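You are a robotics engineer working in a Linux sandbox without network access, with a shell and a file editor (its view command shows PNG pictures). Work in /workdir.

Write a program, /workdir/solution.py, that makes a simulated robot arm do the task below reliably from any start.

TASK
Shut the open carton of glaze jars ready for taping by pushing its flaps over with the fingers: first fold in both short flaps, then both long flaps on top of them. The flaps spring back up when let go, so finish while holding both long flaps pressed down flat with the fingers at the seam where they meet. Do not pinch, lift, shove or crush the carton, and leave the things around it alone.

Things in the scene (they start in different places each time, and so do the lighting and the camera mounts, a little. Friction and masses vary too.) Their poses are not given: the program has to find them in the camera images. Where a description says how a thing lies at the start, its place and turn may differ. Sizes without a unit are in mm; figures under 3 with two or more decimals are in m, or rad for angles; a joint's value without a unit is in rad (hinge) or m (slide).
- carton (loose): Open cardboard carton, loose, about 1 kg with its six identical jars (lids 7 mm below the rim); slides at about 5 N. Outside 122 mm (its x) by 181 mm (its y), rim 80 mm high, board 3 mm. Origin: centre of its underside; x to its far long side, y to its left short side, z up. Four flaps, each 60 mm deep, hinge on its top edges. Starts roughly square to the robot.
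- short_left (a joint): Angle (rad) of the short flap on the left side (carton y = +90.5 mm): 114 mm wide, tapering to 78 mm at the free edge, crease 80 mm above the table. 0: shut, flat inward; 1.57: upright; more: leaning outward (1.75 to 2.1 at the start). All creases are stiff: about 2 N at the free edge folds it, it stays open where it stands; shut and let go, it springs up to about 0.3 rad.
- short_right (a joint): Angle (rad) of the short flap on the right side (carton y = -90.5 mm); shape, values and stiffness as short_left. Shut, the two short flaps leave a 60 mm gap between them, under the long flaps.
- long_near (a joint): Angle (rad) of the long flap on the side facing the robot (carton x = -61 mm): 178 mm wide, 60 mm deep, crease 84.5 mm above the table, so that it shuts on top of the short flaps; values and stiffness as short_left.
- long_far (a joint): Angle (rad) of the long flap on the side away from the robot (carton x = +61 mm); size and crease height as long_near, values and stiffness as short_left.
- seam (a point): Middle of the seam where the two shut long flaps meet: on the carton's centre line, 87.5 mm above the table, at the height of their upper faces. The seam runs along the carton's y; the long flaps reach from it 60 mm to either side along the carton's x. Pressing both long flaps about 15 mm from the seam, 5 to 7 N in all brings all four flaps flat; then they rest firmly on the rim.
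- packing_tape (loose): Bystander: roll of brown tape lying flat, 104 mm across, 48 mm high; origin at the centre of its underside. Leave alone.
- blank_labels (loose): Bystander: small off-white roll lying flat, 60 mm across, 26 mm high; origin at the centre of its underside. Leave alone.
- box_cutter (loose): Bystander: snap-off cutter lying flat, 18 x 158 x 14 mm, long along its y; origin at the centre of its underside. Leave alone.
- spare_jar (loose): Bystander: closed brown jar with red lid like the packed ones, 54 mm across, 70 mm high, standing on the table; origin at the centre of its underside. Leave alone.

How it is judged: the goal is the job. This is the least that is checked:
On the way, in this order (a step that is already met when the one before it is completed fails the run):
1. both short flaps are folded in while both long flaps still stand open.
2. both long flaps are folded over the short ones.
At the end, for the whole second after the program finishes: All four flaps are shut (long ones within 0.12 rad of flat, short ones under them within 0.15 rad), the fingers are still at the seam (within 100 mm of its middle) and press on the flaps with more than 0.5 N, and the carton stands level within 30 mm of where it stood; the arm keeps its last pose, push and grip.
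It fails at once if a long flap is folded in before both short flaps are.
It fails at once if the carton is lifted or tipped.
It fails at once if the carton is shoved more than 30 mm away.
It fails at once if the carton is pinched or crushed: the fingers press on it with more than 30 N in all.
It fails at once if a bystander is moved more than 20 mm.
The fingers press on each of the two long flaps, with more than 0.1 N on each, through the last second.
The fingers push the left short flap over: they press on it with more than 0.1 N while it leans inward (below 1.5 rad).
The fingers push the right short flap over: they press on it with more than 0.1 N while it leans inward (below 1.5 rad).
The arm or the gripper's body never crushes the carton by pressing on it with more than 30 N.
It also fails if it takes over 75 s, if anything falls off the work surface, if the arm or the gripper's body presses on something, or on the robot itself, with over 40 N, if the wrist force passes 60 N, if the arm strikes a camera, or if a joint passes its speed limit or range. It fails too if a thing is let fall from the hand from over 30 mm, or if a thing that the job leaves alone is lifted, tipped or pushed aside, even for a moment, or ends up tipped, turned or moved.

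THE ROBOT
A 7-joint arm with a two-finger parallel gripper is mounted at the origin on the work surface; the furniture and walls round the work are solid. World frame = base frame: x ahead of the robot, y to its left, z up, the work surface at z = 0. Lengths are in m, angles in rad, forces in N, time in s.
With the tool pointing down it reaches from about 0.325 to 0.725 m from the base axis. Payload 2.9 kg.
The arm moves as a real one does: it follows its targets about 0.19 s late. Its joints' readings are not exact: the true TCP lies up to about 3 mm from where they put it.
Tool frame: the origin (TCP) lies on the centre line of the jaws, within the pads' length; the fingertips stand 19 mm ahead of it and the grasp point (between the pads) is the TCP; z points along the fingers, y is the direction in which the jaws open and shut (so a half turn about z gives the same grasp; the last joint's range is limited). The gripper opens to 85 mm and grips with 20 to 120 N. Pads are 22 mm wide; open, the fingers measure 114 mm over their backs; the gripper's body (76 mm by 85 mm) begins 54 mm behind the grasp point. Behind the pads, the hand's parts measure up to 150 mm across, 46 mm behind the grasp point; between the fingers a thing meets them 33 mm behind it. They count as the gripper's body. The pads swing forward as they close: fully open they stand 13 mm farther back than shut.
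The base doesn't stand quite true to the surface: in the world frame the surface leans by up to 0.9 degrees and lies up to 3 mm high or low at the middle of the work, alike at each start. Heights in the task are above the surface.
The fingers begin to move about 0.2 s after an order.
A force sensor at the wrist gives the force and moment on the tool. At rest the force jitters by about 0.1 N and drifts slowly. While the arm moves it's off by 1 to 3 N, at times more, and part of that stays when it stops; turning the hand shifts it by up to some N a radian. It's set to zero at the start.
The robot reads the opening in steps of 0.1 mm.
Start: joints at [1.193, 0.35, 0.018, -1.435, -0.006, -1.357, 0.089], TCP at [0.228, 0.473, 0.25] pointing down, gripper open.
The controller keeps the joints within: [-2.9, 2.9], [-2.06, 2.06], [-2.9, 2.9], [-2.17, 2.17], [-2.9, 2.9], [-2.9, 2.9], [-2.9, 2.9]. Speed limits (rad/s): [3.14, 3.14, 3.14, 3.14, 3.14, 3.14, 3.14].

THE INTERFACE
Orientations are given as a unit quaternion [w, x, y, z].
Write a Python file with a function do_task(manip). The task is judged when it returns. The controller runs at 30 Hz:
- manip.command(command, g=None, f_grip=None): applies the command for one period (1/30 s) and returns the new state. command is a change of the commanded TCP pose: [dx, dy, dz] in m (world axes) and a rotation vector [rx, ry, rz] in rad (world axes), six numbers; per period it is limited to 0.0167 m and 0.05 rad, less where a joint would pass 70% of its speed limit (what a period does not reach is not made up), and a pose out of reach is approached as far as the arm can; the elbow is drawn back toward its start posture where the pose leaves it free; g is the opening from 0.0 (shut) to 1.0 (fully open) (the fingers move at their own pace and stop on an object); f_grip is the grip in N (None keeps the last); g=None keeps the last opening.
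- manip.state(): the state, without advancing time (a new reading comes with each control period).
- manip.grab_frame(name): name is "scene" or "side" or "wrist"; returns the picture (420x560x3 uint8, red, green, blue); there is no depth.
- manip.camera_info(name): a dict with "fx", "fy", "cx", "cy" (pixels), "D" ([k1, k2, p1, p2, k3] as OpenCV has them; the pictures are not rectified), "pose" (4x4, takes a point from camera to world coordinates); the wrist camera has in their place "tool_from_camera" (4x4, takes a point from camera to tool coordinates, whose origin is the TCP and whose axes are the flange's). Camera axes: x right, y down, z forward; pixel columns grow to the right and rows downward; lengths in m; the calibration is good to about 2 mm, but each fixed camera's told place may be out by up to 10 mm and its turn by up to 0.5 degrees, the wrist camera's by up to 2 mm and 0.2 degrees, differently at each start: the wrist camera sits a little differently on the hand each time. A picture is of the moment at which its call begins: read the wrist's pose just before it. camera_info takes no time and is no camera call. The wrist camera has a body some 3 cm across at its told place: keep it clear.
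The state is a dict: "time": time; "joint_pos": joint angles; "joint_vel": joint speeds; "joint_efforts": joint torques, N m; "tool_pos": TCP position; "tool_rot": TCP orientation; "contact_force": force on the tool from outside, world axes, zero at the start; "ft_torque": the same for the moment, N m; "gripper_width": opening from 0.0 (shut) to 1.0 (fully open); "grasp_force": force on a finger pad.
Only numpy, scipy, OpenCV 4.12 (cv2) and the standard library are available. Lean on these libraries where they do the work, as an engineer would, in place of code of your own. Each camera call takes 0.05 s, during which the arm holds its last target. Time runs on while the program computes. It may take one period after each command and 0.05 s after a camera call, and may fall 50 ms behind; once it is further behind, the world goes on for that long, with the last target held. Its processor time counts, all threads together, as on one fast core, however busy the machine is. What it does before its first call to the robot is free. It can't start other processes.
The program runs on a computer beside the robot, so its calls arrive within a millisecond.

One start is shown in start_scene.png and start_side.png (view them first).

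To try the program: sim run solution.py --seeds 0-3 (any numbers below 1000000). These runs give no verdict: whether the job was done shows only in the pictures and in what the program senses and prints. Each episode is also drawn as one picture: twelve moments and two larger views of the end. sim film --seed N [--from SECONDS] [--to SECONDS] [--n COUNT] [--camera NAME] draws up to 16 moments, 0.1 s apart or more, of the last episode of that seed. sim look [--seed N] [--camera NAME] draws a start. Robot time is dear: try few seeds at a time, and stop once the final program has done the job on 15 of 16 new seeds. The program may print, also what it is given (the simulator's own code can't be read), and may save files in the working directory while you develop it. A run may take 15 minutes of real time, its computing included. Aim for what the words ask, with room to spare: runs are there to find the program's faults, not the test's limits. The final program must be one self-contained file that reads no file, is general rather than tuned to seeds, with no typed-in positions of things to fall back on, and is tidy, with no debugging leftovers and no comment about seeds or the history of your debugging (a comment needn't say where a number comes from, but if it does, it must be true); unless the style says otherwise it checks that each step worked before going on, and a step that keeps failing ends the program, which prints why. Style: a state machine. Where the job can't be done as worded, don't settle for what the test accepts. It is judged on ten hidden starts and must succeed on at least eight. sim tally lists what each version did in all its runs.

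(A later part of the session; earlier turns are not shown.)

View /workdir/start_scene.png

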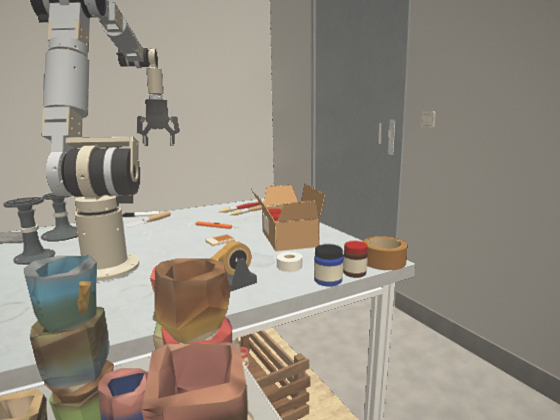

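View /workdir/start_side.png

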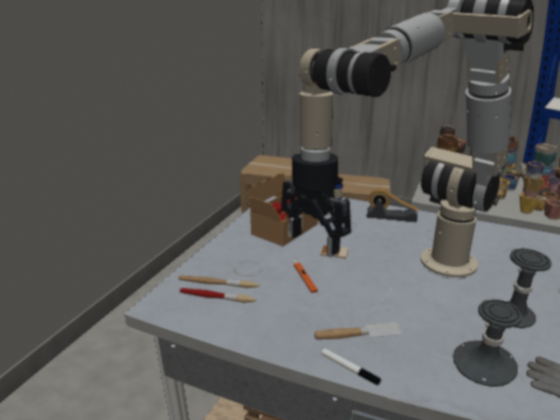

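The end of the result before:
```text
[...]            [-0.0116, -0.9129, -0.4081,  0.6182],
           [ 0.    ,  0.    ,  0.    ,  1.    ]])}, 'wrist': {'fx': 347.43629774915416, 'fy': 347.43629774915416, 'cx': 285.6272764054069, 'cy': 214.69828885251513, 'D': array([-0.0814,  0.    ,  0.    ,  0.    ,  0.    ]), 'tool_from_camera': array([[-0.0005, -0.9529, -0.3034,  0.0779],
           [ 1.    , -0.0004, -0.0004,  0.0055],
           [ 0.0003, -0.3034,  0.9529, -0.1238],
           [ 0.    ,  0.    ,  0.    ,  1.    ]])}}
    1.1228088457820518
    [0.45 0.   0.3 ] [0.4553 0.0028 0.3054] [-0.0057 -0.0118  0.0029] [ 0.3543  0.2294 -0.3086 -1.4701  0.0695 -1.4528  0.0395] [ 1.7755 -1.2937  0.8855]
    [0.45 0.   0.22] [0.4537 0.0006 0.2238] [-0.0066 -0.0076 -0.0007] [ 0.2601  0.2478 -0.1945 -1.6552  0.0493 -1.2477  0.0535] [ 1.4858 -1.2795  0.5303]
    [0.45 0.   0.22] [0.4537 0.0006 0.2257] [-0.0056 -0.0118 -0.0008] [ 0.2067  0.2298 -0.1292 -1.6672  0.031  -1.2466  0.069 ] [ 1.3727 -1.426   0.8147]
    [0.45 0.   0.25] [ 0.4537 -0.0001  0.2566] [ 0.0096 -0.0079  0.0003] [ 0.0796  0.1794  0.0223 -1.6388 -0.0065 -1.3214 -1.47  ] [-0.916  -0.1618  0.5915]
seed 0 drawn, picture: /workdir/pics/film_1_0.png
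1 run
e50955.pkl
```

```bash
cd /workdir; python3 -c "
import cv2,numpy as np,pickle,glob
D=pickle.load(open(glob.glob('data/e*.pkl')[0],'rb'))
im=[v[1][...,::-1] for v in D['views']]
cv2.imwrite('m.png',cv2.resize(np.vstack([np.hstack(im[:2]),np.hstack(im[2:])]),None,fx=1.5,fy=1.5,interpolation=cv2.INTER_CUBIC))"
```

View /workdir/m.png

View /workdir/pics/film_1_0.png

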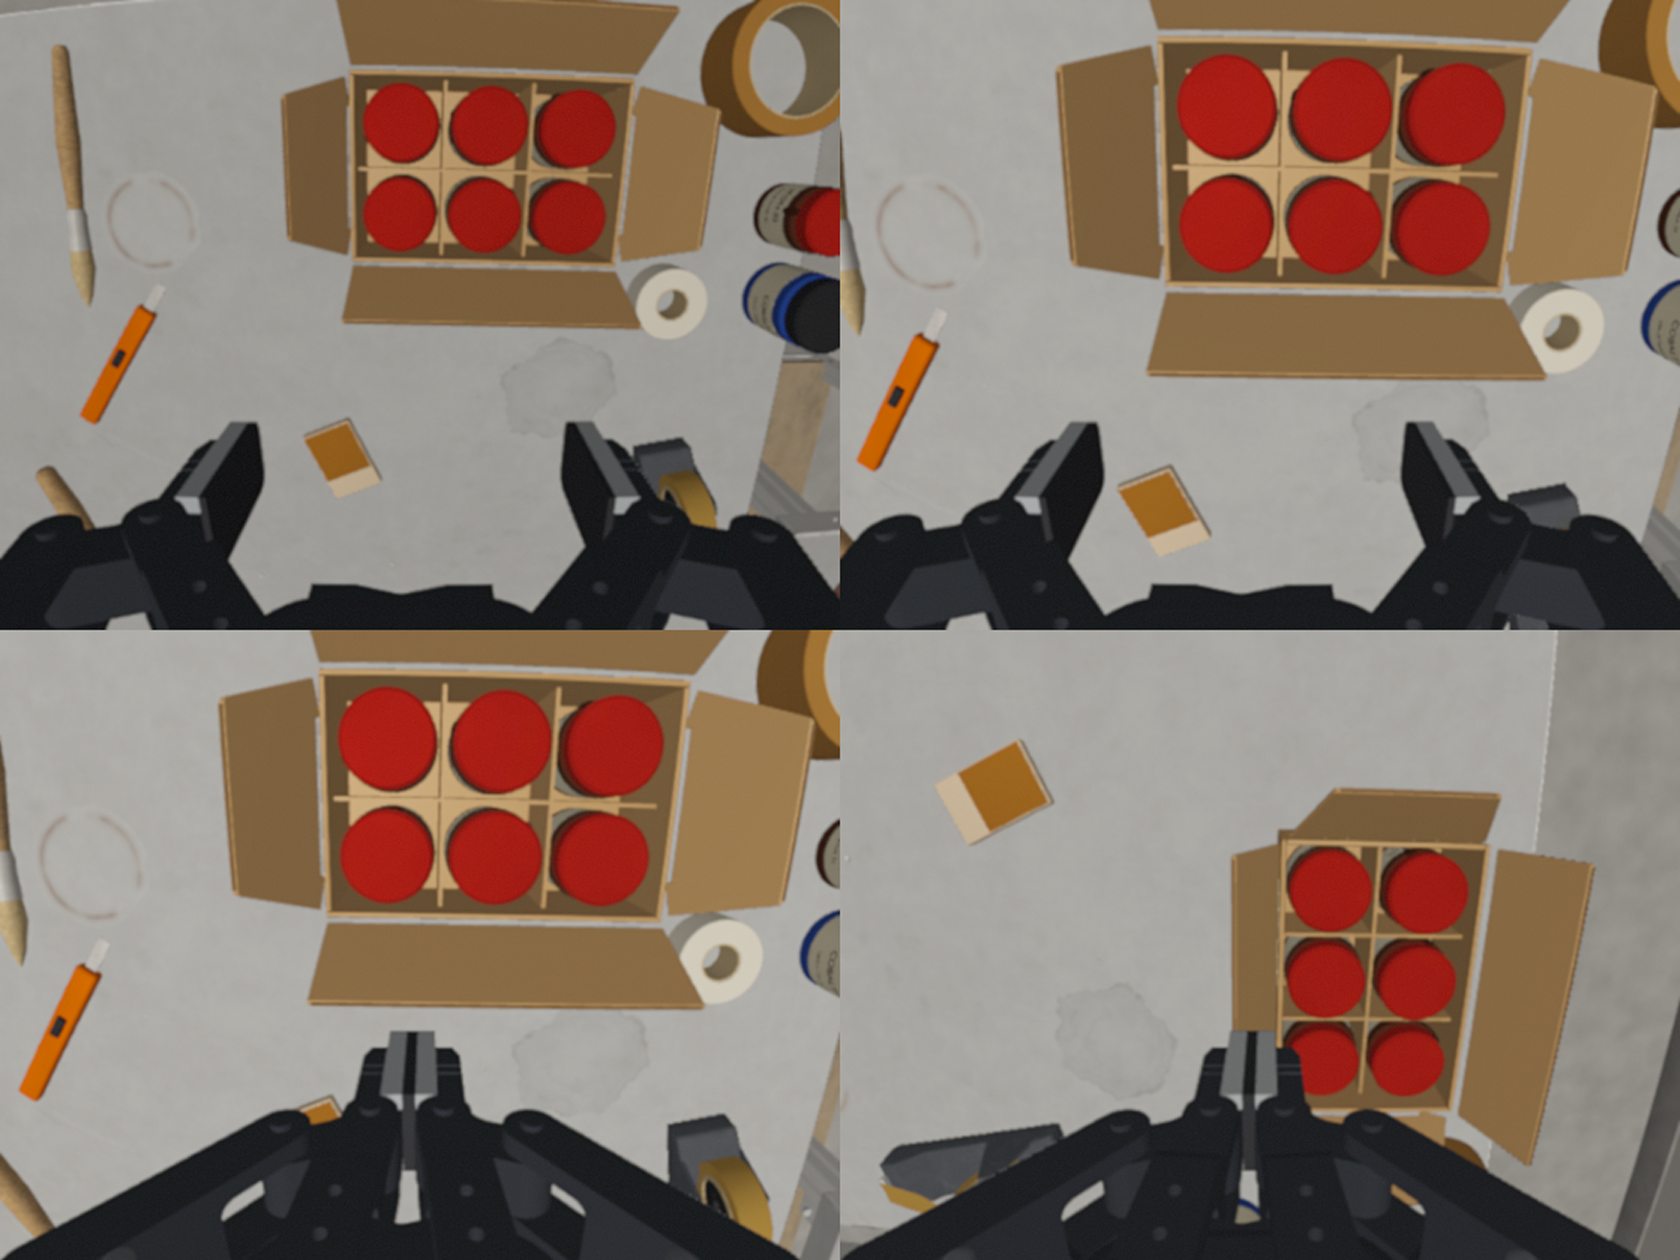

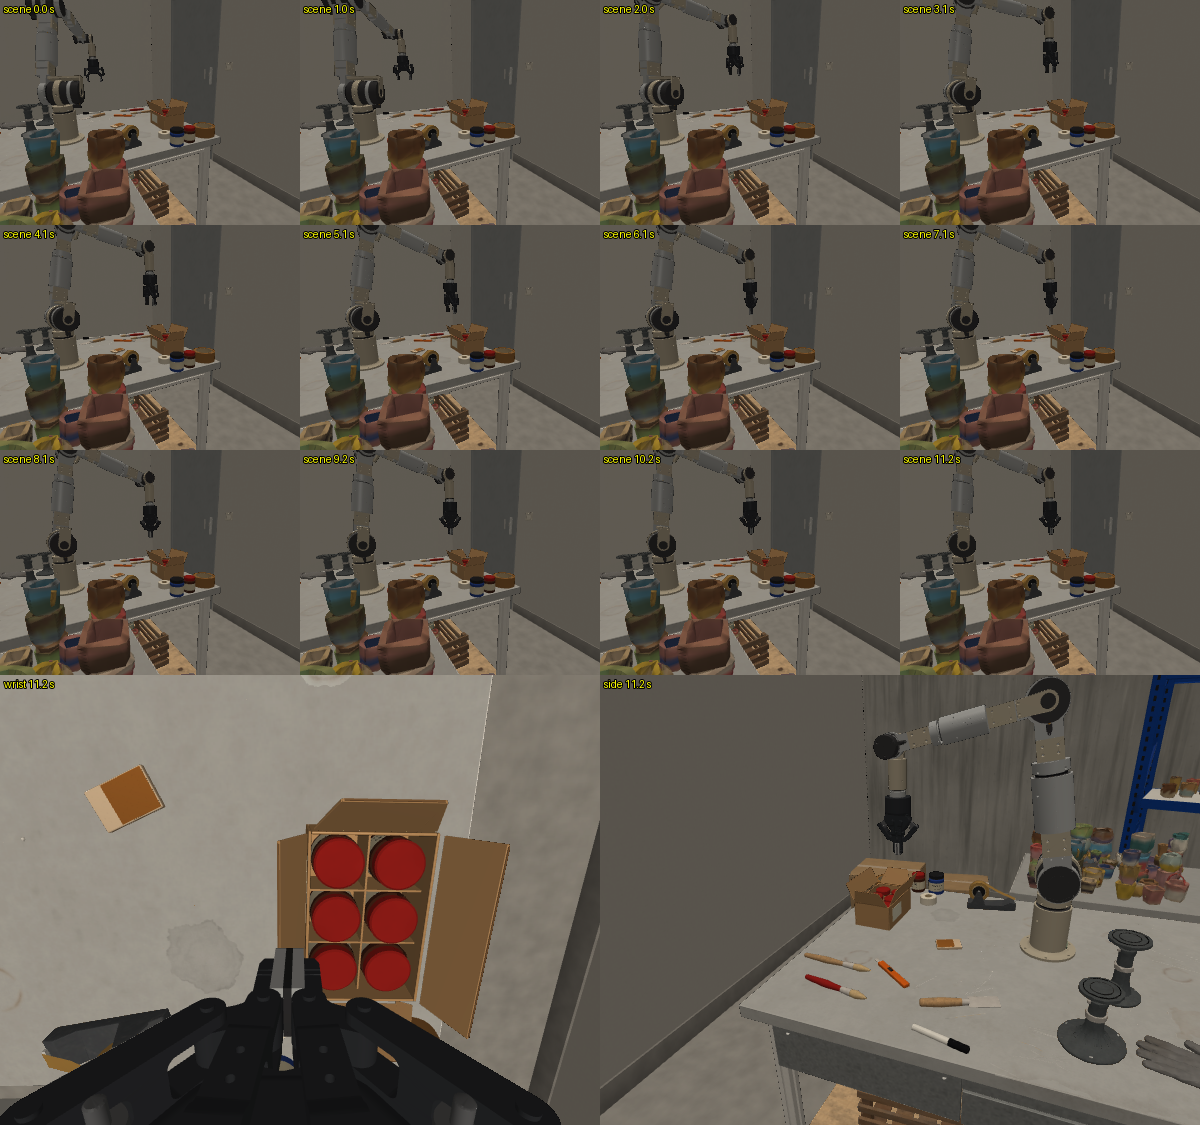

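```bash
cd /workdir; cat > a1.py <<'E'
import cv2,numpy as np,pickle,glob
from scipy.spatial.transform import Rotation as R
np.set_printoptions(precision=4,suppress=True)
D=pickle.load(open(glob.glob('data/e*.pkl')[0],'rb'))
c=D['info']['wrist'];K=np.array([[c['fx'],0,c['cx']],[0,c['fy'],c['cy']],[0,0,1]])
for s,im,_,_ in D['views']:
    q=s['tool_rot'];T=np.eye(4);T[:3,:3]=R.from_quat([*q[1:],q[0]]).as_matrix();T[:3,3]=s['tool_pos'];T=T@c['tool_from_camera']
    def bp(uv,z):
        d=cv2.undistortPoints(np.array(uv,float).reshape(-1,1,2),K,c['D']).reshape(-1,2);d=np.c_[d,np.ones(len(d))]@T[:3,:3].T
        return T[:3,3]+d*((z-T[2,3])/d[:,2:])
    f=im.astype(float);m=((f[...,0]>2.5*f[...,1])&(f[...,0]>125)).astype(np.uint8)
    print('view')
    for ct in cv2.findContours(m,cv2.RETR_EXTERNAL,cv2.CHAIN_APPROX_NONE)[0]:
        if cv2.contourArea(ct)<300: continue
        P=bp(ct,0.073)[:,:2].astype(np.float32)*1000;e=cv2.fitEllipse(P);print(np.round(e[0],1),np.round(e[1],1))
    if s is D['views'][1][0]:
        print(bp(np.array([[1159-840,40],[1532-840,48],[1502-840,290],[1168-840,286]])/1.5,0.08))
im=D['views'][1][1]
hsv=cv2.cvtColor(im,cv2.COLOR_RGB2HSV)
for n,(x,y) in dict(lid=(260,70),flapL=(180,110),flapR=(490,110),near=(330,220),table=(100,60),tape=(520,40),floor=(300,105),wall=(430,110),cutter=(30,280)).items(): print(n,im[y,x],hsv[y,x])
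cv2.imwrite('m.png',cv2.resize(D['views'][2][1][:,120:560,::-1],None,fx=3,fy=3,interpolation=cv2.INTER_CUBIC))
Tc=np.linalg.inv(c['tool_from_camera'])
for P in [(0.011,0,0.019),(0.011,0.0075,0.019),(0.011,-0.0075,0.019),(0.011,0.0425,0.006),(0.011,-0.0425,0.006),(0.011,-0.0425,0.019)]:
    print(P,cv2.projectPoints(np.array([Tc[:3,:3]@P+Tc[:3,3]]),np.zeros(3),np.zeros(3),K,c['D'])[0].ravel())
E
python3 a1.py
```

View /workdir/m.png

```text
view
[ 494.1 -285.7] [27.4 49.8]
[494.7 -98.2] [46.8 47.5]
[495.2 -40.1] [46.9 47.1]
[496.  18.] [46.6 47.3]
[552.9 -99.6] [46.9 47.5]
[554.1 -41.7] [46.8 47.2]
[555.4  16.3] [46.7 47.1]
view
[495.  -97.7] [48.  48.5]
[495.6 -40. ] [47.9 48.4]
[496.3  18. ] [47.6 48.5]
[553.1 -99.1] [48.1 48.3]
[554.3 -41.6] [47.8 48.2]
[555.6  16.4] [47.7 47.9]
[[ 0.5851  0.0467  0.08  ]
 [ 0.5844 -0.1314  0.08  ]
 [ 0.4641 -0.1306  0.08  ]
 [ 0.4658  0.0482  0.08  ]]
view
[495.1 -97.6] [48.  48.6]
[495.7 -40. ] [47.9 48.6]
[496.3  17.9] [47.6 48.5]
[553.1 -99.1] [48.1 48.4]
[554.3 -41.5] [47.9 48.3]
[555.6  16.4] [47.8 48.1]
view
[553.3 -99.4] [47.7 48.2]
[498.2 -97.5] [40.8 50.1]
[554.5 -41.6] [47.8 48.1]
[496.  -40.1] [47.9 48. ]
[555.7  16.3] [47.6 48. ]
[496.8  17.5] [47.8 48.3]
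lid [169  27  22] [  1 222 169]
flapL [122  94  61] [ 16 127 122]
flapR [152 120  77] [ 17 126 152]
near [133 102  66] [ 16 128 133]
table [170 168 163] [ 21  11 170]
tape [95 66 30] [ 17 174  95]
floor [195 163 117] [ 18 102 195]
wall [112  87  55] [ 17 130 112]
cutter [199  98   0] [ 15 255 199]
(0.011, 0, 0.019) [273.5161 260.0704]
(0.011, 0.0075, 0.019) [290.1553 260.0688]
(0.011, -0.0075, 0.019) [256.8912 260.055 ]
(0.011, 0.0425, 0.006) [374.317  273.0772]
(0.011, -0.0425, 0.006) [171.2251 272.9264]
(0.011, -0.0425, 0.019) [180.0469 259.7579]
```

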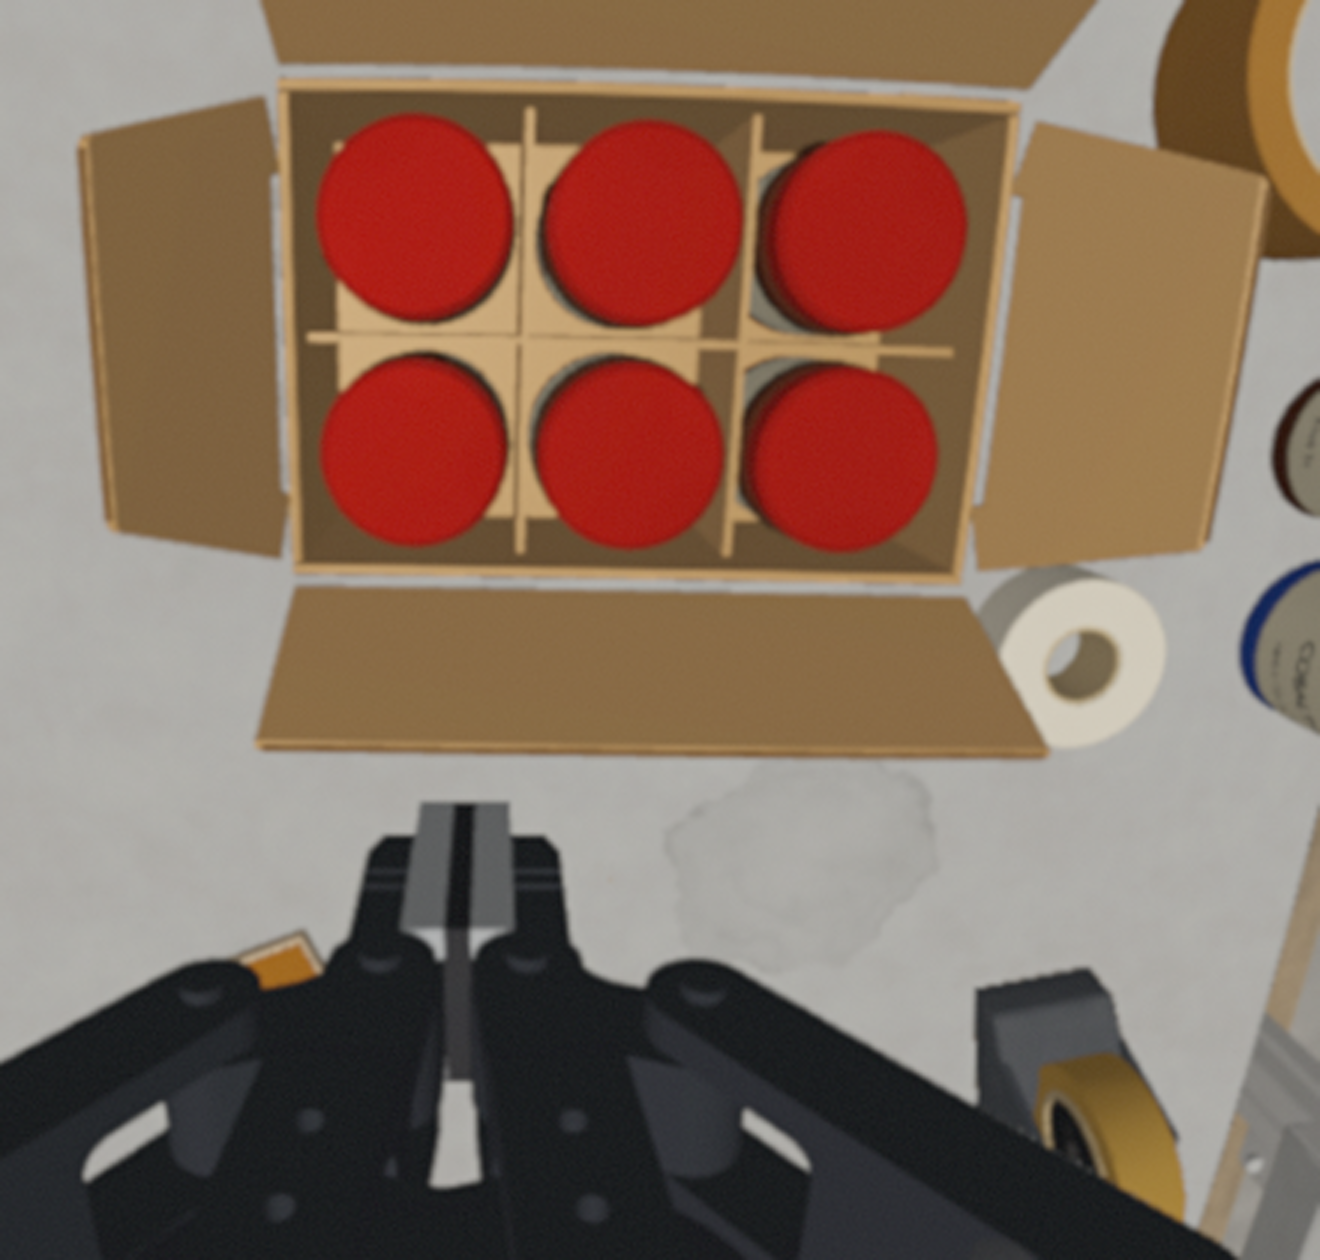

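```bash
cd /workdir; cat > solution.py <<'E'
"""Shut an open carton: fold the short flaps, then the long ones, then hold the seam down.

The wrist camera finds the carton by its six red lids.  A drawn model of the carton is then
fitted to the picture, which gives its pose and the angles of all four flaps; this is repeated
after every fold.  Each flap is pushed round its crease with the flat side of the shut fingers.
Last, the fingers open across the seam and press both long flaps down under force control.

Units are m, rad, N and s.
"""
import itertools
from collections import deque, namedtuple
from enum import Enum, auto

import cv2
import numpy as np
from scipy.spatial.transform import Rotation

# ---- The carton, in its own frame
HALF_X, HALF_Y, RIM, BOARD = 0.061, 0.0905, 0.080, 0.003
FLAP_DEPTH, SEAM_HEIGHT = 0.060, 0.0875
LID_TOP, LID_SKIRT, LID_RADIUS, LID_PITCH = 0.073, 0.012, 0.0245, 0.058
LIDS = LID_PITCH * np.array([(x, y) for x in (-0.5, 0.5) for y in (-1, 0, 1)])
UP = np.array([0.0, 0.0, 1.0])

# out: from the carton's middle toward the crease; hand_turn: yaw of the pushing hand on the carton
Flap = namedtuple("Flap", "name out reach height half_crease half_edge hand_turn")
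FLAPS = (  # in the order of folding
    Flap("short_left", np.array([0.0, 1.0, 0.0]), HALF_Y, 0.080, 0.057, 0.039, np.pi / 2),
    Flap("short_right", np.array([0.0, -1.0, 0.0]), HALF_Y, 0.080, 0.057, 0.039, np.pi / 2),
    Flap("long_near", np.array([-1.0, 0.0, 0.0]), HALF_X, 0.0845, 0.089, 0.089, 0.0),
    Flap("long_far", np.array([1.0, 0.0, 0.0]), HALF_X, 0.0845, 0.089, 0.089, 0.0),
)

# ---- The robot
DT = 1 / 30
LAG_PERIODS = 6
TIP_AHEAD, PAD_HALF_WIDTH, FULL_OPENING = 0.019, 0.011, 0.085
TRAVEL_SPEED, TURN_SPEED, APPROACH_SPEED, FOLD_SPEED = 0.20, 0.9, 0.08, 0.045

# ---- The plan
SURVEY_POSES = ((0.50, 0.0, 0.35), (0.47, 0.14, 0.35), (0.47, -0.14, 0.35), (0.40, 0.0, 0.35))
LOOK_HEIGHT, LOOK_BACK = 0.28, 0.025
CLEAR_HEIGHT = 0.170       # fingertips pass over upright flaps at this height
FOLD_TO = 0.15             # flaps are pushed to this angle, past where they spring back to
FOLDED_BELOW = 0.65        # a flap under this angle counts as folded
OPEN_ABOVE = 1.45          # a flap over this angle counts as open
PRESS_OPENING, PRESS_FORCE = 0.032, 11.0
BUMP_FORCE, FOLD_FORCE_LIMIT = 7.0, 13.0
MAX_SHIFT, MAX_MISFIT = 0.020, 0.15
MAX_TRIES, TIME_LIMIT = 3, 70.0


class StepFailed(Exception):
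    """A step did not work; it may be tried again."""


class Abort(Exception):
    """It is not safe or not possible to go on."""


def hand_down(yaw):
    """Orientation of the tool pointing down, with its x axis at the given yaw."""
    return Rotation.from_euler("xz", [np.pi, yaw])


def tool_rotation(state):
    return Rotation.from_quat(state["tool_rot"], scalar_first=True)


class Carton:
    """Pose of the carton and angles of its flaps: (x, y, z, yaw, four angles)."""

    def __init__(self, params):
        self.params = np.array(params, float)
        self.origin, self.yaw, self.angles = self.params[:3], self.params[3], self.params[4:]
        c, s = np.cos(self.yaw), np.sin(self.yaw)
        self.axes = np.array([[c, -s, 0], [s, c, 0], [0, 0, 1]])

    def to_world(self, points):
        return np.asarray(points) @ self.axes.T + self.origin

    def with_angle(self, index, angle):
        params = self.params.copy()
        params[4 + index] = angle
        return Carton(params)


def flap_corners(flap, angle):
    """The eight corners of a flap's board, in the carton's frame."""
    along = np.array([-flap.out[1], flap.out[0], 0.0])
    radial = -np.cos(angle) * flap.out + np.sin(angle) * UP
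    normal = np.sin(angle) * flap.out + np.cos(angle) * UP
    crease = flap.reach * flap.out + flap.height * UP
    edge = crease + FLAP_DEPTH * radial
    face = np.array([crease + flap.half_crease * along, crease - flap.half_crease * along,
                     edge + flap.half_edge * along, edge - flap.half_edge * along])
    return np.vstack([face, face + BOARD * normal])


def fold_path(flap):
    """TCP waypoints (carton frame) that take a flap from wide open to FOLD_TO.

    The path is laid out for the fingertips' leading edge, as (outward, upward) from the crease.
    It rises with the free edge, then circles the crease on a slowly shrinking radius: the long
    lever keeps the push small, and the friction presses the carton down instead of along.
    """
    path = [(0.044, 0.038), (0.033, 0.039), (0.018, 0.047)]
    for angle, radius in zip(np.linspace(np.pi / 2, FOLD_TO, 12), np.linspace(0.048, 0.042, 12)):
        path.append((BOARD * np.sin(angle) - radius * np.cos(angle),
                     BOARD * np.cos(angle) + radius * np.sin(angle)))
    return np.array([(flap.reach + PAD_HALF_WIDTH + outward) * flap.out
                     + (flap.height + TIP_AHEAD + upward) * UP for outward, upward in path])


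class View:
    """One rectified wrist picture, sorted into lid, carton and background pixels."""

    BOX = np.array(list(itertools.product((-HALF_X, HALF_X), (-HALF_Y, HALF_Y), (0, RIM))))
    MOUTH = np.array(list(itertools.product((BOARD - HALF_X, HALF_X - BOARD),
                                            (BOARD - HALF_Y, HALF_Y - BOARD), (RIM,))))
    LID_RINGS = np.array([[(x + LID_RADIUS * np.cos(a), y + LID_RADIUS * np.sin(a), z)
                           for a in np.linspace(0, 2 * np.pi, 20, endpoint=False)
                           for z in (LID_TOP, LID_TOP - LID_SKIRT)] for x, y in LIDS])
    # Generous boxes round the shut fingers and their links, in the tool frame
    HAND = (np.array(list(itertools.product((-0.013, 0.013), (-0.020, 0.020), (-0.06, 0.021)))),
            np.array(list(itertools.product((-0.020, 0.020), (-0.090, 0.090), (-0.09, -0.012)))))

    def __init__(self, picture, info, state):
        self.K = np.array([[info["fx"], 0, info["cx"]], [0, info["fy"], info["cy"]], [0, 0, 1]])
        tool, mount = tool_rotation(state), np.asarray(info["tool_from_camera"])
        self.axes = tool.as_matrix() @ mount[:3, :3]
        self.eye = state["tool_pos"] + tool.apply(mount[:3, 3])

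        picture = cv2.undistort(picture, self.K, np.asarray(info["D"]))
        hue, saturation, value = cv2.split(cv2.cvtColor(picture, cv2.COLOR_RGB2HSV))
        self.seen = np.ones_like(hue)
        for box in self.HAND:
            self._fill(self.seen, state["tool_pos"] + tool.apply(box), 0)
        coloured = (saturation > 70) & (value > 25) & (self.seen > 0)
        self.red = (coloured & (saturation > 150) & ((hue < 7) | (hue > 172))).astype(np.uint8)
        self.carton = (coloured & ((hue < 27) | (hue > 172))).astype(np.uint8)

    def _project(self, points):
        pixels = (points - self.eye) @ self.axes @ self.K.T
        return pixels[..., :2] / pixels[..., 2:]

    def _fill(self, canvas, points, value):
        corners = np.round(16 * self._project(points)).astype(np.int32)
        cv2.fillConvexPoly(canvas, cv2.convexHull(corners), value, shift=4)

    def _on_plane(self, pixels, height):
        rays = np.c_[pixels, np.ones(len(pixels))] @ np.linalg.inv(self.K).T @ self.axes.T
        return (self.eye + rays * (height - self.eye[2]) / rays[:, 2:])[:, :2]

    def find_carton(self):
        """Rough pose of the open carton, from the 2 x 3 grid of lids."""
        mask = cv2.morphologyEx(self.red, cv2.MORPH_OPEN, np.ones((7, 7), np.uint8))
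        centres = []
        for outline in cv2.findContours(mask, cv2.RETR_EXTERNAL, cv2.CHAIN_APPROX_NONE)[0]:
            outline = self._on_plane(outline[:, 0], LID_TOP).astype(np.float32)
            centre, radius = cv2.minEnclosingCircle(outline)
            if 0.7 < radius / LID_RADIUS < 1.4 and cv2.contourArea(outline) > 1.5 * radius ** 2:
                centres.append(centre)
        centres = np.array(centres)
        best_error, best = 0.008, None
        for group in itertools.combinations(centres, len(LIDS)):
            middle = np.mean(group, axis=0)
            long_axis = np.linalg.svd(group - middle)[2][0]
            long_axis *= np.copysign(1, long_axis[1])
            carton = Carton([*middle, 0, np.arctan2(-long_axis[0], long_axis[1])] + [1.9] * 4)
            lids = carton.to_world(np.c_[LIDS, np.zeros(len(LIDS))])[:, :2]
            error = np.linalg.norm(lids[:, None] - np.array(group), axis=2).min(axis=1).max()
            if error < best_error:
                best_error, best = error, carton
        return best

    def draw(self, carton):
        """The masks (whole carton, lids) that this carton would show in the picture."""
        body, flaps, mouth, lids = np.zeros((4, *self.red.shape), np.uint8)
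        self._fill(body, carton.to_world(self.BOX), 1)
        self._fill(mouth, carton.to_world(self.MOUTH), 1)
        for flap, angle in zip(FLAPS, carton.angles):
            self._fill(flaps, carton.to_world(flap_corners(flap, angle)), 1)
        for ring in carton.to_world(self.LID_RINGS):
            self._fill(lids, ring, 1)
        return (body | flaps) & self.seen, lids & mouth & (flaps ^ 1) & self.seen

    def _mismatch(self, carton):
        whole, lids = self.draw(carton)
        return cv2.countNonZero(whole ^ self.carton) + cv2.countNonZero(lids ^ self.red)

    def fit(self, guess):
        """The carton near the guess that best explains the picture, and the share it gets wrong."""
        best = guess
        for index in range(len(FLAPS)):
            options = [best] + [best.with_angle(index, a) for a in np.arange(0.1, 2.3, 0.15)]
            best = min(options, key=self._mismatch)
        cost = self._mismatch(best)
        steps = np.diag([0.001, 0.001, 0.002, 0.01] + [0.03] * len(FLAPS))
        for scale in (4, 2, 1, 0.5):
            for _ in range(6):
                before = cost
                for step in itertools.chain(scale * steps, -scale * steps):
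                    trial = Carton(best.params + step)
                    trial_cost = self._mismatch(trial)
                    if trial_cost < cost:
                        best, cost = trial, trial_cost
                if cost == before:
                    break
        whole, lids = self.draw(best)
        wrong = cv2.countNonZero(whole & ((self.carton ^ 1) | (lids ^ self.red)))
        return best, wrong / max(cv2.countNonZero(whole), 1)


class Arm:
    """Smooth Cartesian moves, with slow feedback that takes out the arm's steady error."""

    def __init__(self, manip):
        self.manip = manip
        self.state = manip.state()
        self.position, self.rotation = np.array(self.state["tool_pos"]), tool_rotation(self.state)
        self.targets = deque([(self.position, self.rotation)], maxlen=LAG_PERIODS)
        self.forces = deque([np.array(self.state["contact_force"])], maxlen=4)
        self.force_zero = np.zeros(3)

    @property
    def force(self):
        return np.mean(self.forces, axis=0) - self.force_zero

    def zero_force(self):
        self.force_zero = np.mean(self.forces, axis=0)

    def step(self, position, rotation, opening=None, feedback=True):
        """Runs one control period toward the given pose."""
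        if self.state["time"] > TIME_LIMIT:
            raise Abort("out of time")
        change = np.r_[position - self.position, (rotation * self.rotation.inv()).as_rotvec()]
        if feedback:
            due_position, due_rotation = self.targets[0]
            error = np.r_[due_position - self.state["tool_pos"],
                          (due_rotation * tool_rotation(self.state).inv()).as_rotvec()]
            limit = np.repeat([0.004, 0.015], 3)
            change += 1.5 * DT * np.clip(error, -limit, limit)
        self.position, self.rotation = np.array(position), rotation
        self.targets.append((self.position, rotation))
        self.state = self.manip.command(change, opening)
        self.forces.append(np.array(self.state["contact_force"]))

    def wait(self, seconds, opening=None, feedback=True):
        for _ in range(round(seconds / DT)):
            self.step(self.position, self.rotation, opening, feedback)

    def move(self, waypoints, speed, rotation=None, opening=None, force_limit=None):
        """Follows the waypoints at the mean speed; fails if the force passes the limit."""
        points = np.vstack([self.position, waypoints])
        run = np.r_[0, np.cumsum(np.linalg.norm(np.diff(points, axis=0), axis=1))]
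        start = self.rotation
        turn = np.zeros(3) if rotation is None else (rotation * start.inv()).as_rotvec()
        duration = max(run[-1] / speed, np.linalg.norm(turn) / TURN_SPEED, 0.4)
        for u in np.linspace(0, 1, round(duration / DT) + 1)[1:]:
            share = u * u * (3 - 2 * u)
            position = np.array([np.interp(share * run[-1], run, axis) for axis in points.T])
            self.step(position, Rotation.from_rotvec(share * turn) * start, opening)
            if force_limit is not None and np.linalg.norm(self.force) > force_limit:
                raise StepFailed(f"the hand met {np.linalg.norm(self.force):.1f} N on its way")

    def rise(self, height):
        if self.position[2] < height:
            self.move([*self.position[:2], height], TRAVEL_SPEED)

    def look(self):
        self.wait(0.5)
        self.state = self.manip.state()
        return View(self.manip.grab_frame("wrist"), self.manip.camera_info("wrist"), self.state)


class State(Enum):
    SURVEY = auto()
    INSPECT = auto()
    FOLD = auto()
    PRESS = auto()
    DONE = auto()


class CartonCloser:
    """SURVEY -> INSPECT -> (FOLD -> INSPECT) for each flap -> PRESS -> DONE."""

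    def __init__(self, manip):
        self.arm = Arm(manip)
        self.carton = None
        self.first_origin = None
        self.next_flap = 0
        self.hand_turn = 0.0
        self.folds = [0] * len(FLAPS)
        self.failures = dict.fromkeys(State, 0)

    def run(self):
        handlers = {State.SURVEY: self.survey, State.INSPECT: self.inspect,
                    State.FOLD: self.fold, State.PRESS: self.press}
        state = State.SURVEY
        while state is not State.DONE:
            try:
                state = handlers[state]()
            except StepFailed as failure:
                print(f"{state.name} failed: {failure}")
                self.failures[state] += 1
                if self.failures[state] >= MAX_TRIES:
                    raise Abort(f"{state.name} keeps failing: {failure}") from None
                state = State.SURVEY if self.first_origin is None else State.INSPECT

    def hand(self):
        return hand_down(self.carton.yaw + self.hand_turn)

    def clear_height(self):
        return self.carton.origin[2] + CLEAR_HEIGHT + TIP_AHEAD

    def survey(self):
        """Looks down on the work from high up until the six lids are in view."""
        for pose in SURVEY_POSES:
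            self.arm.move(pose, TRAVEL_SPEED, hand_down(0.0), opening=0.0)
            self.carton = self.arm.look().find_carton()
            if self.carton is not None:
                return State.INSPECT
        raise StepFailed("no carton with six lids in view")

    def inspect(self):
        """Measures the carton from above, checks the work so far and picks the next step."""
        self.arm.rise(self.clear_height())
        back = -LOOK_BACK * self.hand().apply([1, 0, 0])
        self.arm.move(self.carton.origin + back + LOOK_HEIGHT * UP, TRAVEL_SPEED, self.hand(), 0.0)
        carton, misfit = self.arm.look().fit(self.carton)
        if misfit > MAX_MISFIT:
            raise StepFailed(f"the carton's model is wrong on {misfit:.0%} of its picture")
        self.carton = carton
        if self.first_origin is None:
            self.first_origin = carton.origin
        shift = np.linalg.norm((carton.origin - self.first_origin)[:2])
        print(f"{self.arm.state['time']:.1f} s: flaps at {np.round(carton.angles, 2)} rad, "
              f"carton {1000 * shift:.0f} mm from where it was first seen")
        if shift > MAX_SHIFT:
            raise Abort("the carton is sliding away")

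        folded = carton.angles < FOLDED_BELOW
        if folded.all():
            return State.PRESS
        self.next_flap = int(np.argmin(folded))
        if self.next_flap < 2 and min(carton.angles[2:]) < OPEN_ABOVE:
            raise StepFailed("a long flap leans in before both short flaps are folded")
        return State.FOLD

    def fold(self):
        """Comes down behind the next flap and pushes it over; INSPECT checks the result."""
        arm, flap = self.arm, FLAPS[self.next_flap]
        if self.folds[self.next_flap] >= MAX_TRIES:
            raise Abort(f"{flap.name} will not stay folded")
        self.folds[self.next_flap] += 1
        self.hand_turn = flap.hand_turn
        path = self.carton.to_world(fold_path(flap))
        arm.move([*path[0, :2], self.clear_height()], TRAVEL_SPEED, self.hand())
        arm.wait(0.3)
        arm.zero_force()
        arm.move(path[0], APPROACH_SPEED, force_limit=BUMP_FORCE)
        arm.move(path[1:], FOLD_SPEED, force_limit=FOLD_FORCE_LIMIT)
        arm.wait(0.3)
        self.carton = self.carton.with_angle(self.next_flap, 0.3)
        return State.INSPECT

    def press(self):
        """Sets one finger on each long flap beside the seam and presses until all lies flat."""
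        arm = self.arm
        self.hand_turn = np.pi / 2
        flat = self.carton.to_world((SEAM_HEIGHT + TIP_AHEAD) * UP)
        standing = FLAP_DEPTH * np.sin(max(self.carton.angles[2:]))
        arm.move(flat + (standing + 0.04) * UP, TRAVEL_SPEED, self.hand(), PRESS_OPENING / FULL_OPENING)
        arm.move(flat + (standing + 0.008) * UP, APPROACH_SPEED)
        arm.wait(0.5)
        arm.zero_force()

        steady = 0.0
        deadline = arm.state["time"] + 10.0
        while steady < 0.6:
            lacking = PRESS_FORCE - arm.force[2]
            height = arm.state["tool_pos"][2] - flat[2]
            if arm.state["time"] > deadline or height < -0.012:
                raise StepFailed("the press did not settle on the rim")
            top_speed = 0.015 if height > 0.008 else 0.005
            speed = np.clip(0.001 * lacking if height < 0.008 else 0.003 * lacking, -0.01, top_speed)
            arm.step(arm.position - speed * DT * UP, arm.rotation, feedback=False)
            steady = steady + DT if abs(lacking) < 1.5 else 0.0

        arm.wait(0.5, feedback=False)
        height = arm.state["tool_pos"][2] - flat[2]
        if height > 0.006 or arm.force[2] < 0.7 * PRESS_FORCE:
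            raise StepFailed(f"{arm.force[2]:.1f} N at {1000 * height:.0f} mm above the shut carton")
        print(f"{arm.state['time']:.1f} s: holding the seam with {arm.force[2]:.1f} N, "
              f"fingertips {1000 * height:+.1f} mm from its expected height")
        return State.DONE


def do_task(manip):
    try:
        CartonCloser(manip).run()
    except Abort as reason:
        print(f"Stopped, the carton is not shut: {reason}")
E
cat > a2.py <<'E'
import cv2,numpy as np,pickle,glob,time
from solution import *
np.set_printoptions(precision=4,suppress=True)
D=pickle.load(open(glob.glob('data/e*.pkl')[0],'rb'))
out=[]
for s,im,_,_ in D['views']:
    v=View(im,D['info']['wrist'],s);c=v.find_carton()
    if c is None: print('none');c=last
    t=time.process_time();f,m=v.fit(c);last=f;print(c.params[:4],f.params,m,time.process_time()-t)
    w,l=v.draw(f);o=cv2.undistort(im,v.K,D['info']['wrist']['D'])[...,::-1].copy()
    o[(w^v.carton)>0]=(255,0,0);o[(l^v.red)>0]=(0,255,0);o[v.seen==0]//=2;out.append(o)
cv2.imwrite('m.png',cv2.resize(np.vstack([np.hstack(out[:2]),np.hstack(out[2:])]),None,fx=1.5,fy=1.5))
E
python3 a2.py
```

View /workdir/m.png

```text
[ 0.5247 -0.0403  0.     -0.0111] [ 0.5247 -0.0408 -0.001  -0.0161  2.005   2.08    1.93    2.065 ] 0.05517407318292028 0.4235285359999996
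[ 0.525  -0.04    0.     -0.0108] [ 0.525  -0.0405  0.     -0.0158  2.005   2.08    1.93    2.095 ] 0.058875654525576845 0.37834540000000016
[ 0.525  -0.0401  0.     -0.0106] [ 0.525  -0.0406  0.     -0.0156  2.005   2.065   1.93    2.125 ] 0.05834411836720417 0.3737643799999999
none
[ 0.525  -0.0406  0.     -0.0156] [ 0.5245 -0.0401  0.002  -0.0206  1.975   2.065   1.9     1.99  ] 0.0546120354084369 0.2761330499999999
```

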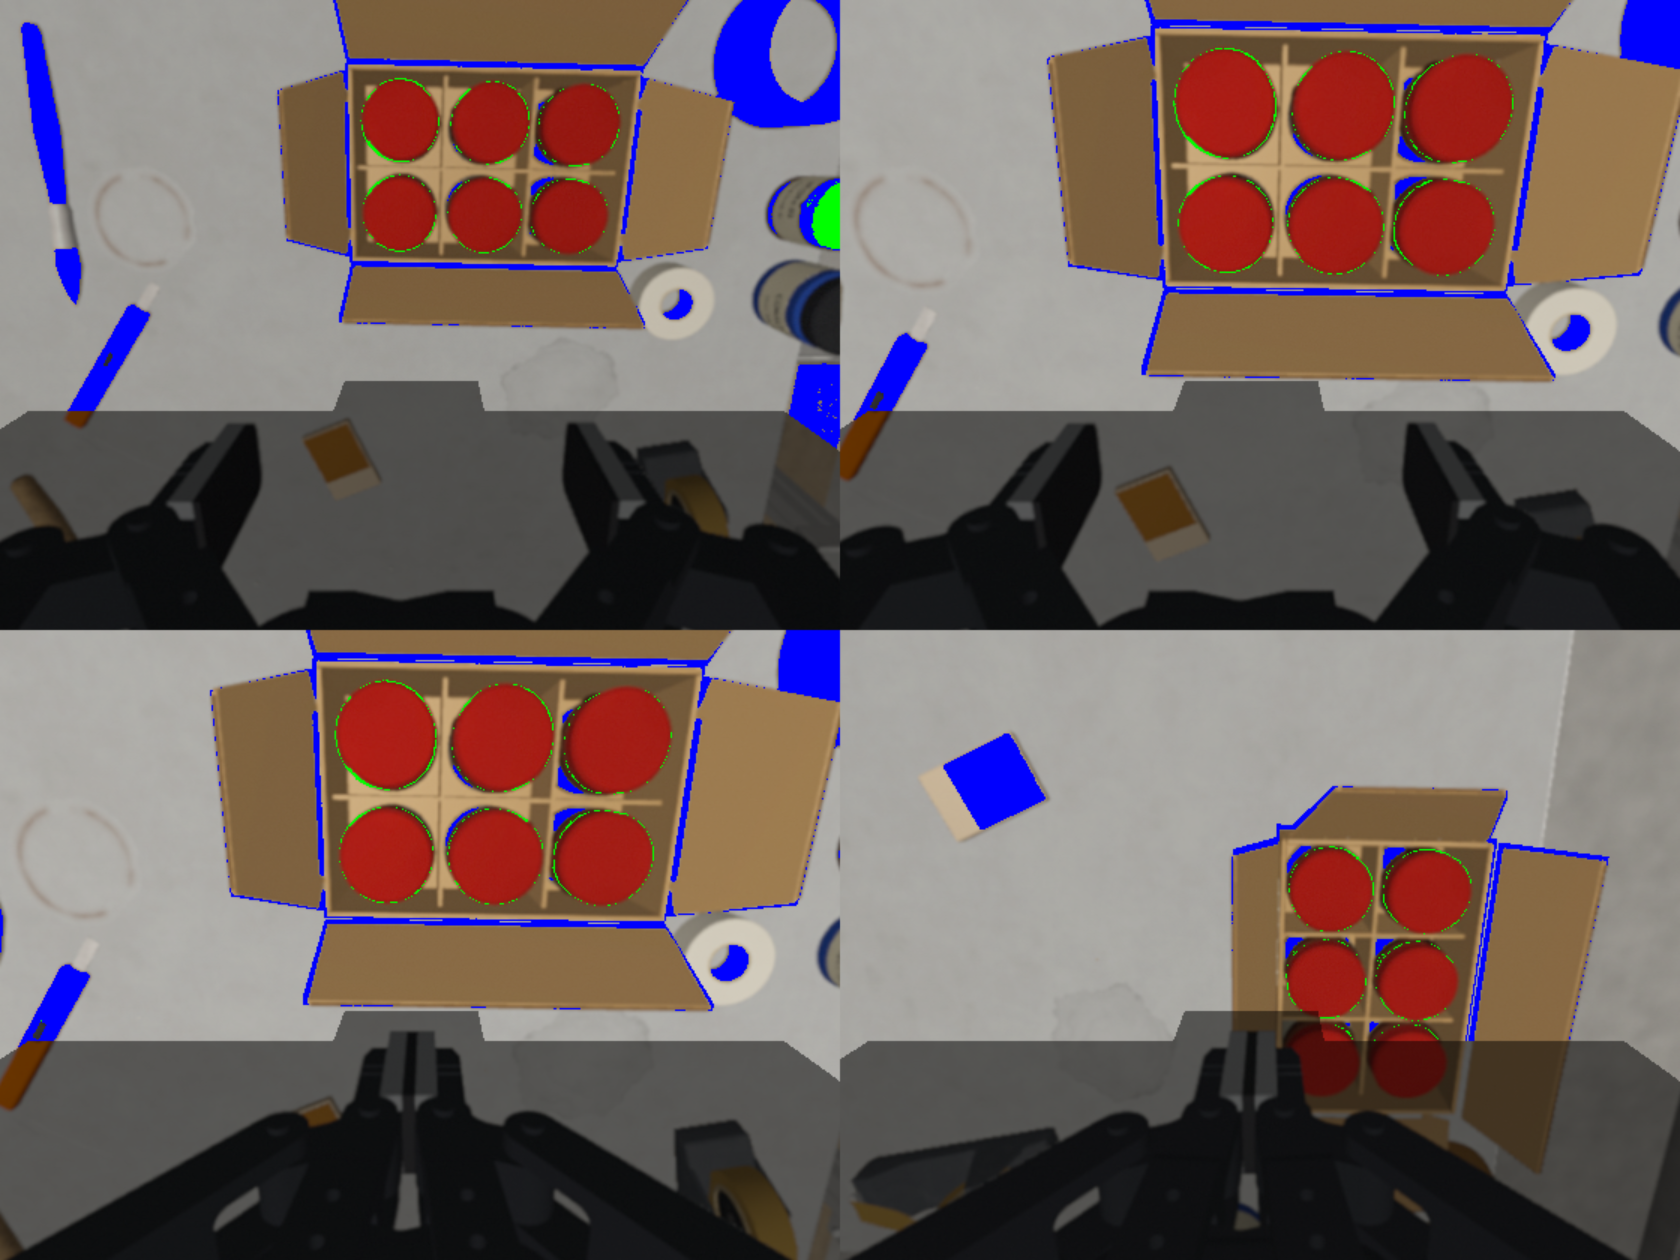

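```bash
cd /workdir; python3 - <<'E'
s=open('solution.py').read()
s=s.replace("(-0.020, 0.020), (-0.090, 0.090), (-0.09, -0.012)","(-0.016, 0.016), (-0.075, 0.075), (-0.09, -0.024)")
s=s.replace("def fit(self, guess):","def fit(self, guess, height_known):")
s=s.replace("""0.01] + [0.03] * len(FLAPS))
""","""0.01] + [0.03] * len(FLAPS))
        if height_known:
            steps = np.delete(steps, 2, axis=0)
""")
s=s.replace(".fit(self.carton)",".fit(self.carton, self.first_origin is not None)")
open('solution.py','w').write(s)
E
cat > tail.py <<'E'

_do=do_task
def do_task(manip):
    import pickle,os,time
    L={'s':[],'f':[],'fit':[]}
    class P:
        def command(s,c,g=None,f=None):
            st=manip.command(c,g,f);L['s'].append((st,c));return st
        def state(s): return manip.state()
        def grab_frame(s,n):
            st=manip.state();im=manip.grab_frame(n);L['f'].append((st,im));return im
        def camera_info(s,n): L['info']=manip.camera_info(n);return L['info']
    of=View.fit
    def fit(self,*a):
        r=of(self,*a);L['fit'].append((len(L['f'])-1,r[0].params,r[1]));print('   fit',np.round(r[0].params[:4],4),round(r[1],3));return r
    View.fit=fit
    try:
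        _do(P())
        L['end']=manip.grab_frame('wrist')
    finally:
        View.fit=of
        p=L['fit'][0][1] if L['fit'] else [0,0]
        n='data/r_%d_%d.pkl'%(p[0]*1e4,p[1]*1e4);print(n)
        pickle.dump(L,open(n,'wb'))
E
cat > show.py <<'E'
import sys,pickle,cv2,numpy as np
from solution import *
L=pickle.load(open(sys.argv[1],'rb'));out=[]
for i,p,m in L['fit'][:5]:
    s,im=L['f'][i];v=View(im,L['info'],s);w,l=v.draw(Carton(p));o=cv2.undistort(im,v.K,L['info']['D'])[...,::-1].copy()
    o[(w^v.carton)>0]=(255,0,0);o[(l^v.red)>0]=(0,255,0);o[v.seen==0]//=2;out.append(o)
out.append(L['end'][...,::-1])
while len(out)<6: out.append(out[0]*0)
top=np.vstack([np.hstack(out[:3]),np.hstack(out[3:])])
t=np.array([s['time'] for s,c in L['s']]);F=np.array([s['contact_force'] for s,c in L['s']]);P=np.array([s['tool_pos'] for s,c in L['s']])
pl=np.full((600,1680,3),255,np.uint8);X=t/t[-1]*1670
for f in range(-6,18,2):
    y=int(420-f*25);cv2.line(pl,(0,y),(1680,y),(220,)*3);cv2.putText(pl,str(f),(0,y),0,.4,(0,0,0))
for k in range(0,int(t[-1]),2): cv2.putText(pl,str(k),(int(k/t[-1]*1670),595),0,.4,(0,0,0))
for k,c in enumerate([(0,0,255),(0,160,0),(255,0,0)]): cv2.polylines(pl,[np.c_[X,420-F[:,k]*25].astype(np.int32)],False,c)
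cv2.polylines(pl,[np.c_[X,420-(P[:,2]-.1)*2000].astype(np.int32)],False,(0,0,0))
cv2.imwrite('m.png',np.vstack([top,pl]))
E
cat solution.py tail.py > dbg.py; sim run dbg.py --seeds 0
```

```text
seed 0: ran (38.78 s, 0.33 s of it while the program computed)
  peaks (forces smoothed over 0.04 s; joint_speed as a share of its limit): {'wrist_N': 14.4, 'joint_speed': 0.44}
  printed:
       fit [ 0.5237 -0.0411 -0.004  -0.0176] 0.058
    4.2 s: flaps at [2.05 2.11 1.97 2.02] rad, carton 0 mm from where it was first seen
       fit [ 0.5247 -0.0431 -0.004  -0.0176] 0.057
    11.2 s: flaps at [0.06 2.34 1.96 2.03] rad, carton 2 mm from where it was first seen
       fit [ 0.5247 -0.0431 -0.004  -0.0176] 0.055
    17.1 s: flaps at [0.06 0.32 1.96 2.03] rad, carton 2 mm from where it was first seen
       fit [ 0.5257 -0.0416 -0.004  -0.0176] 0.032
    23.9 s: flaps at [-0.29 -0.32  0.42  1.97] rad, carton 2 mm from where it was first seen
       fit [ 0.5237 -0.0416 -0.004  -0.0226] 0.027
    29.9 s: flaps at [-0.26 -0.32  0.38  0.36] rad, carton 1 mm from where it was first seen
    37.4 s: holding the seam with 12.2 N, fingertips +2.7 mm from its expected height
    data/r_5237_-411.pkl
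seed 0 drawn, picture: /workdir/pics/film_2_0.png
1 run
```

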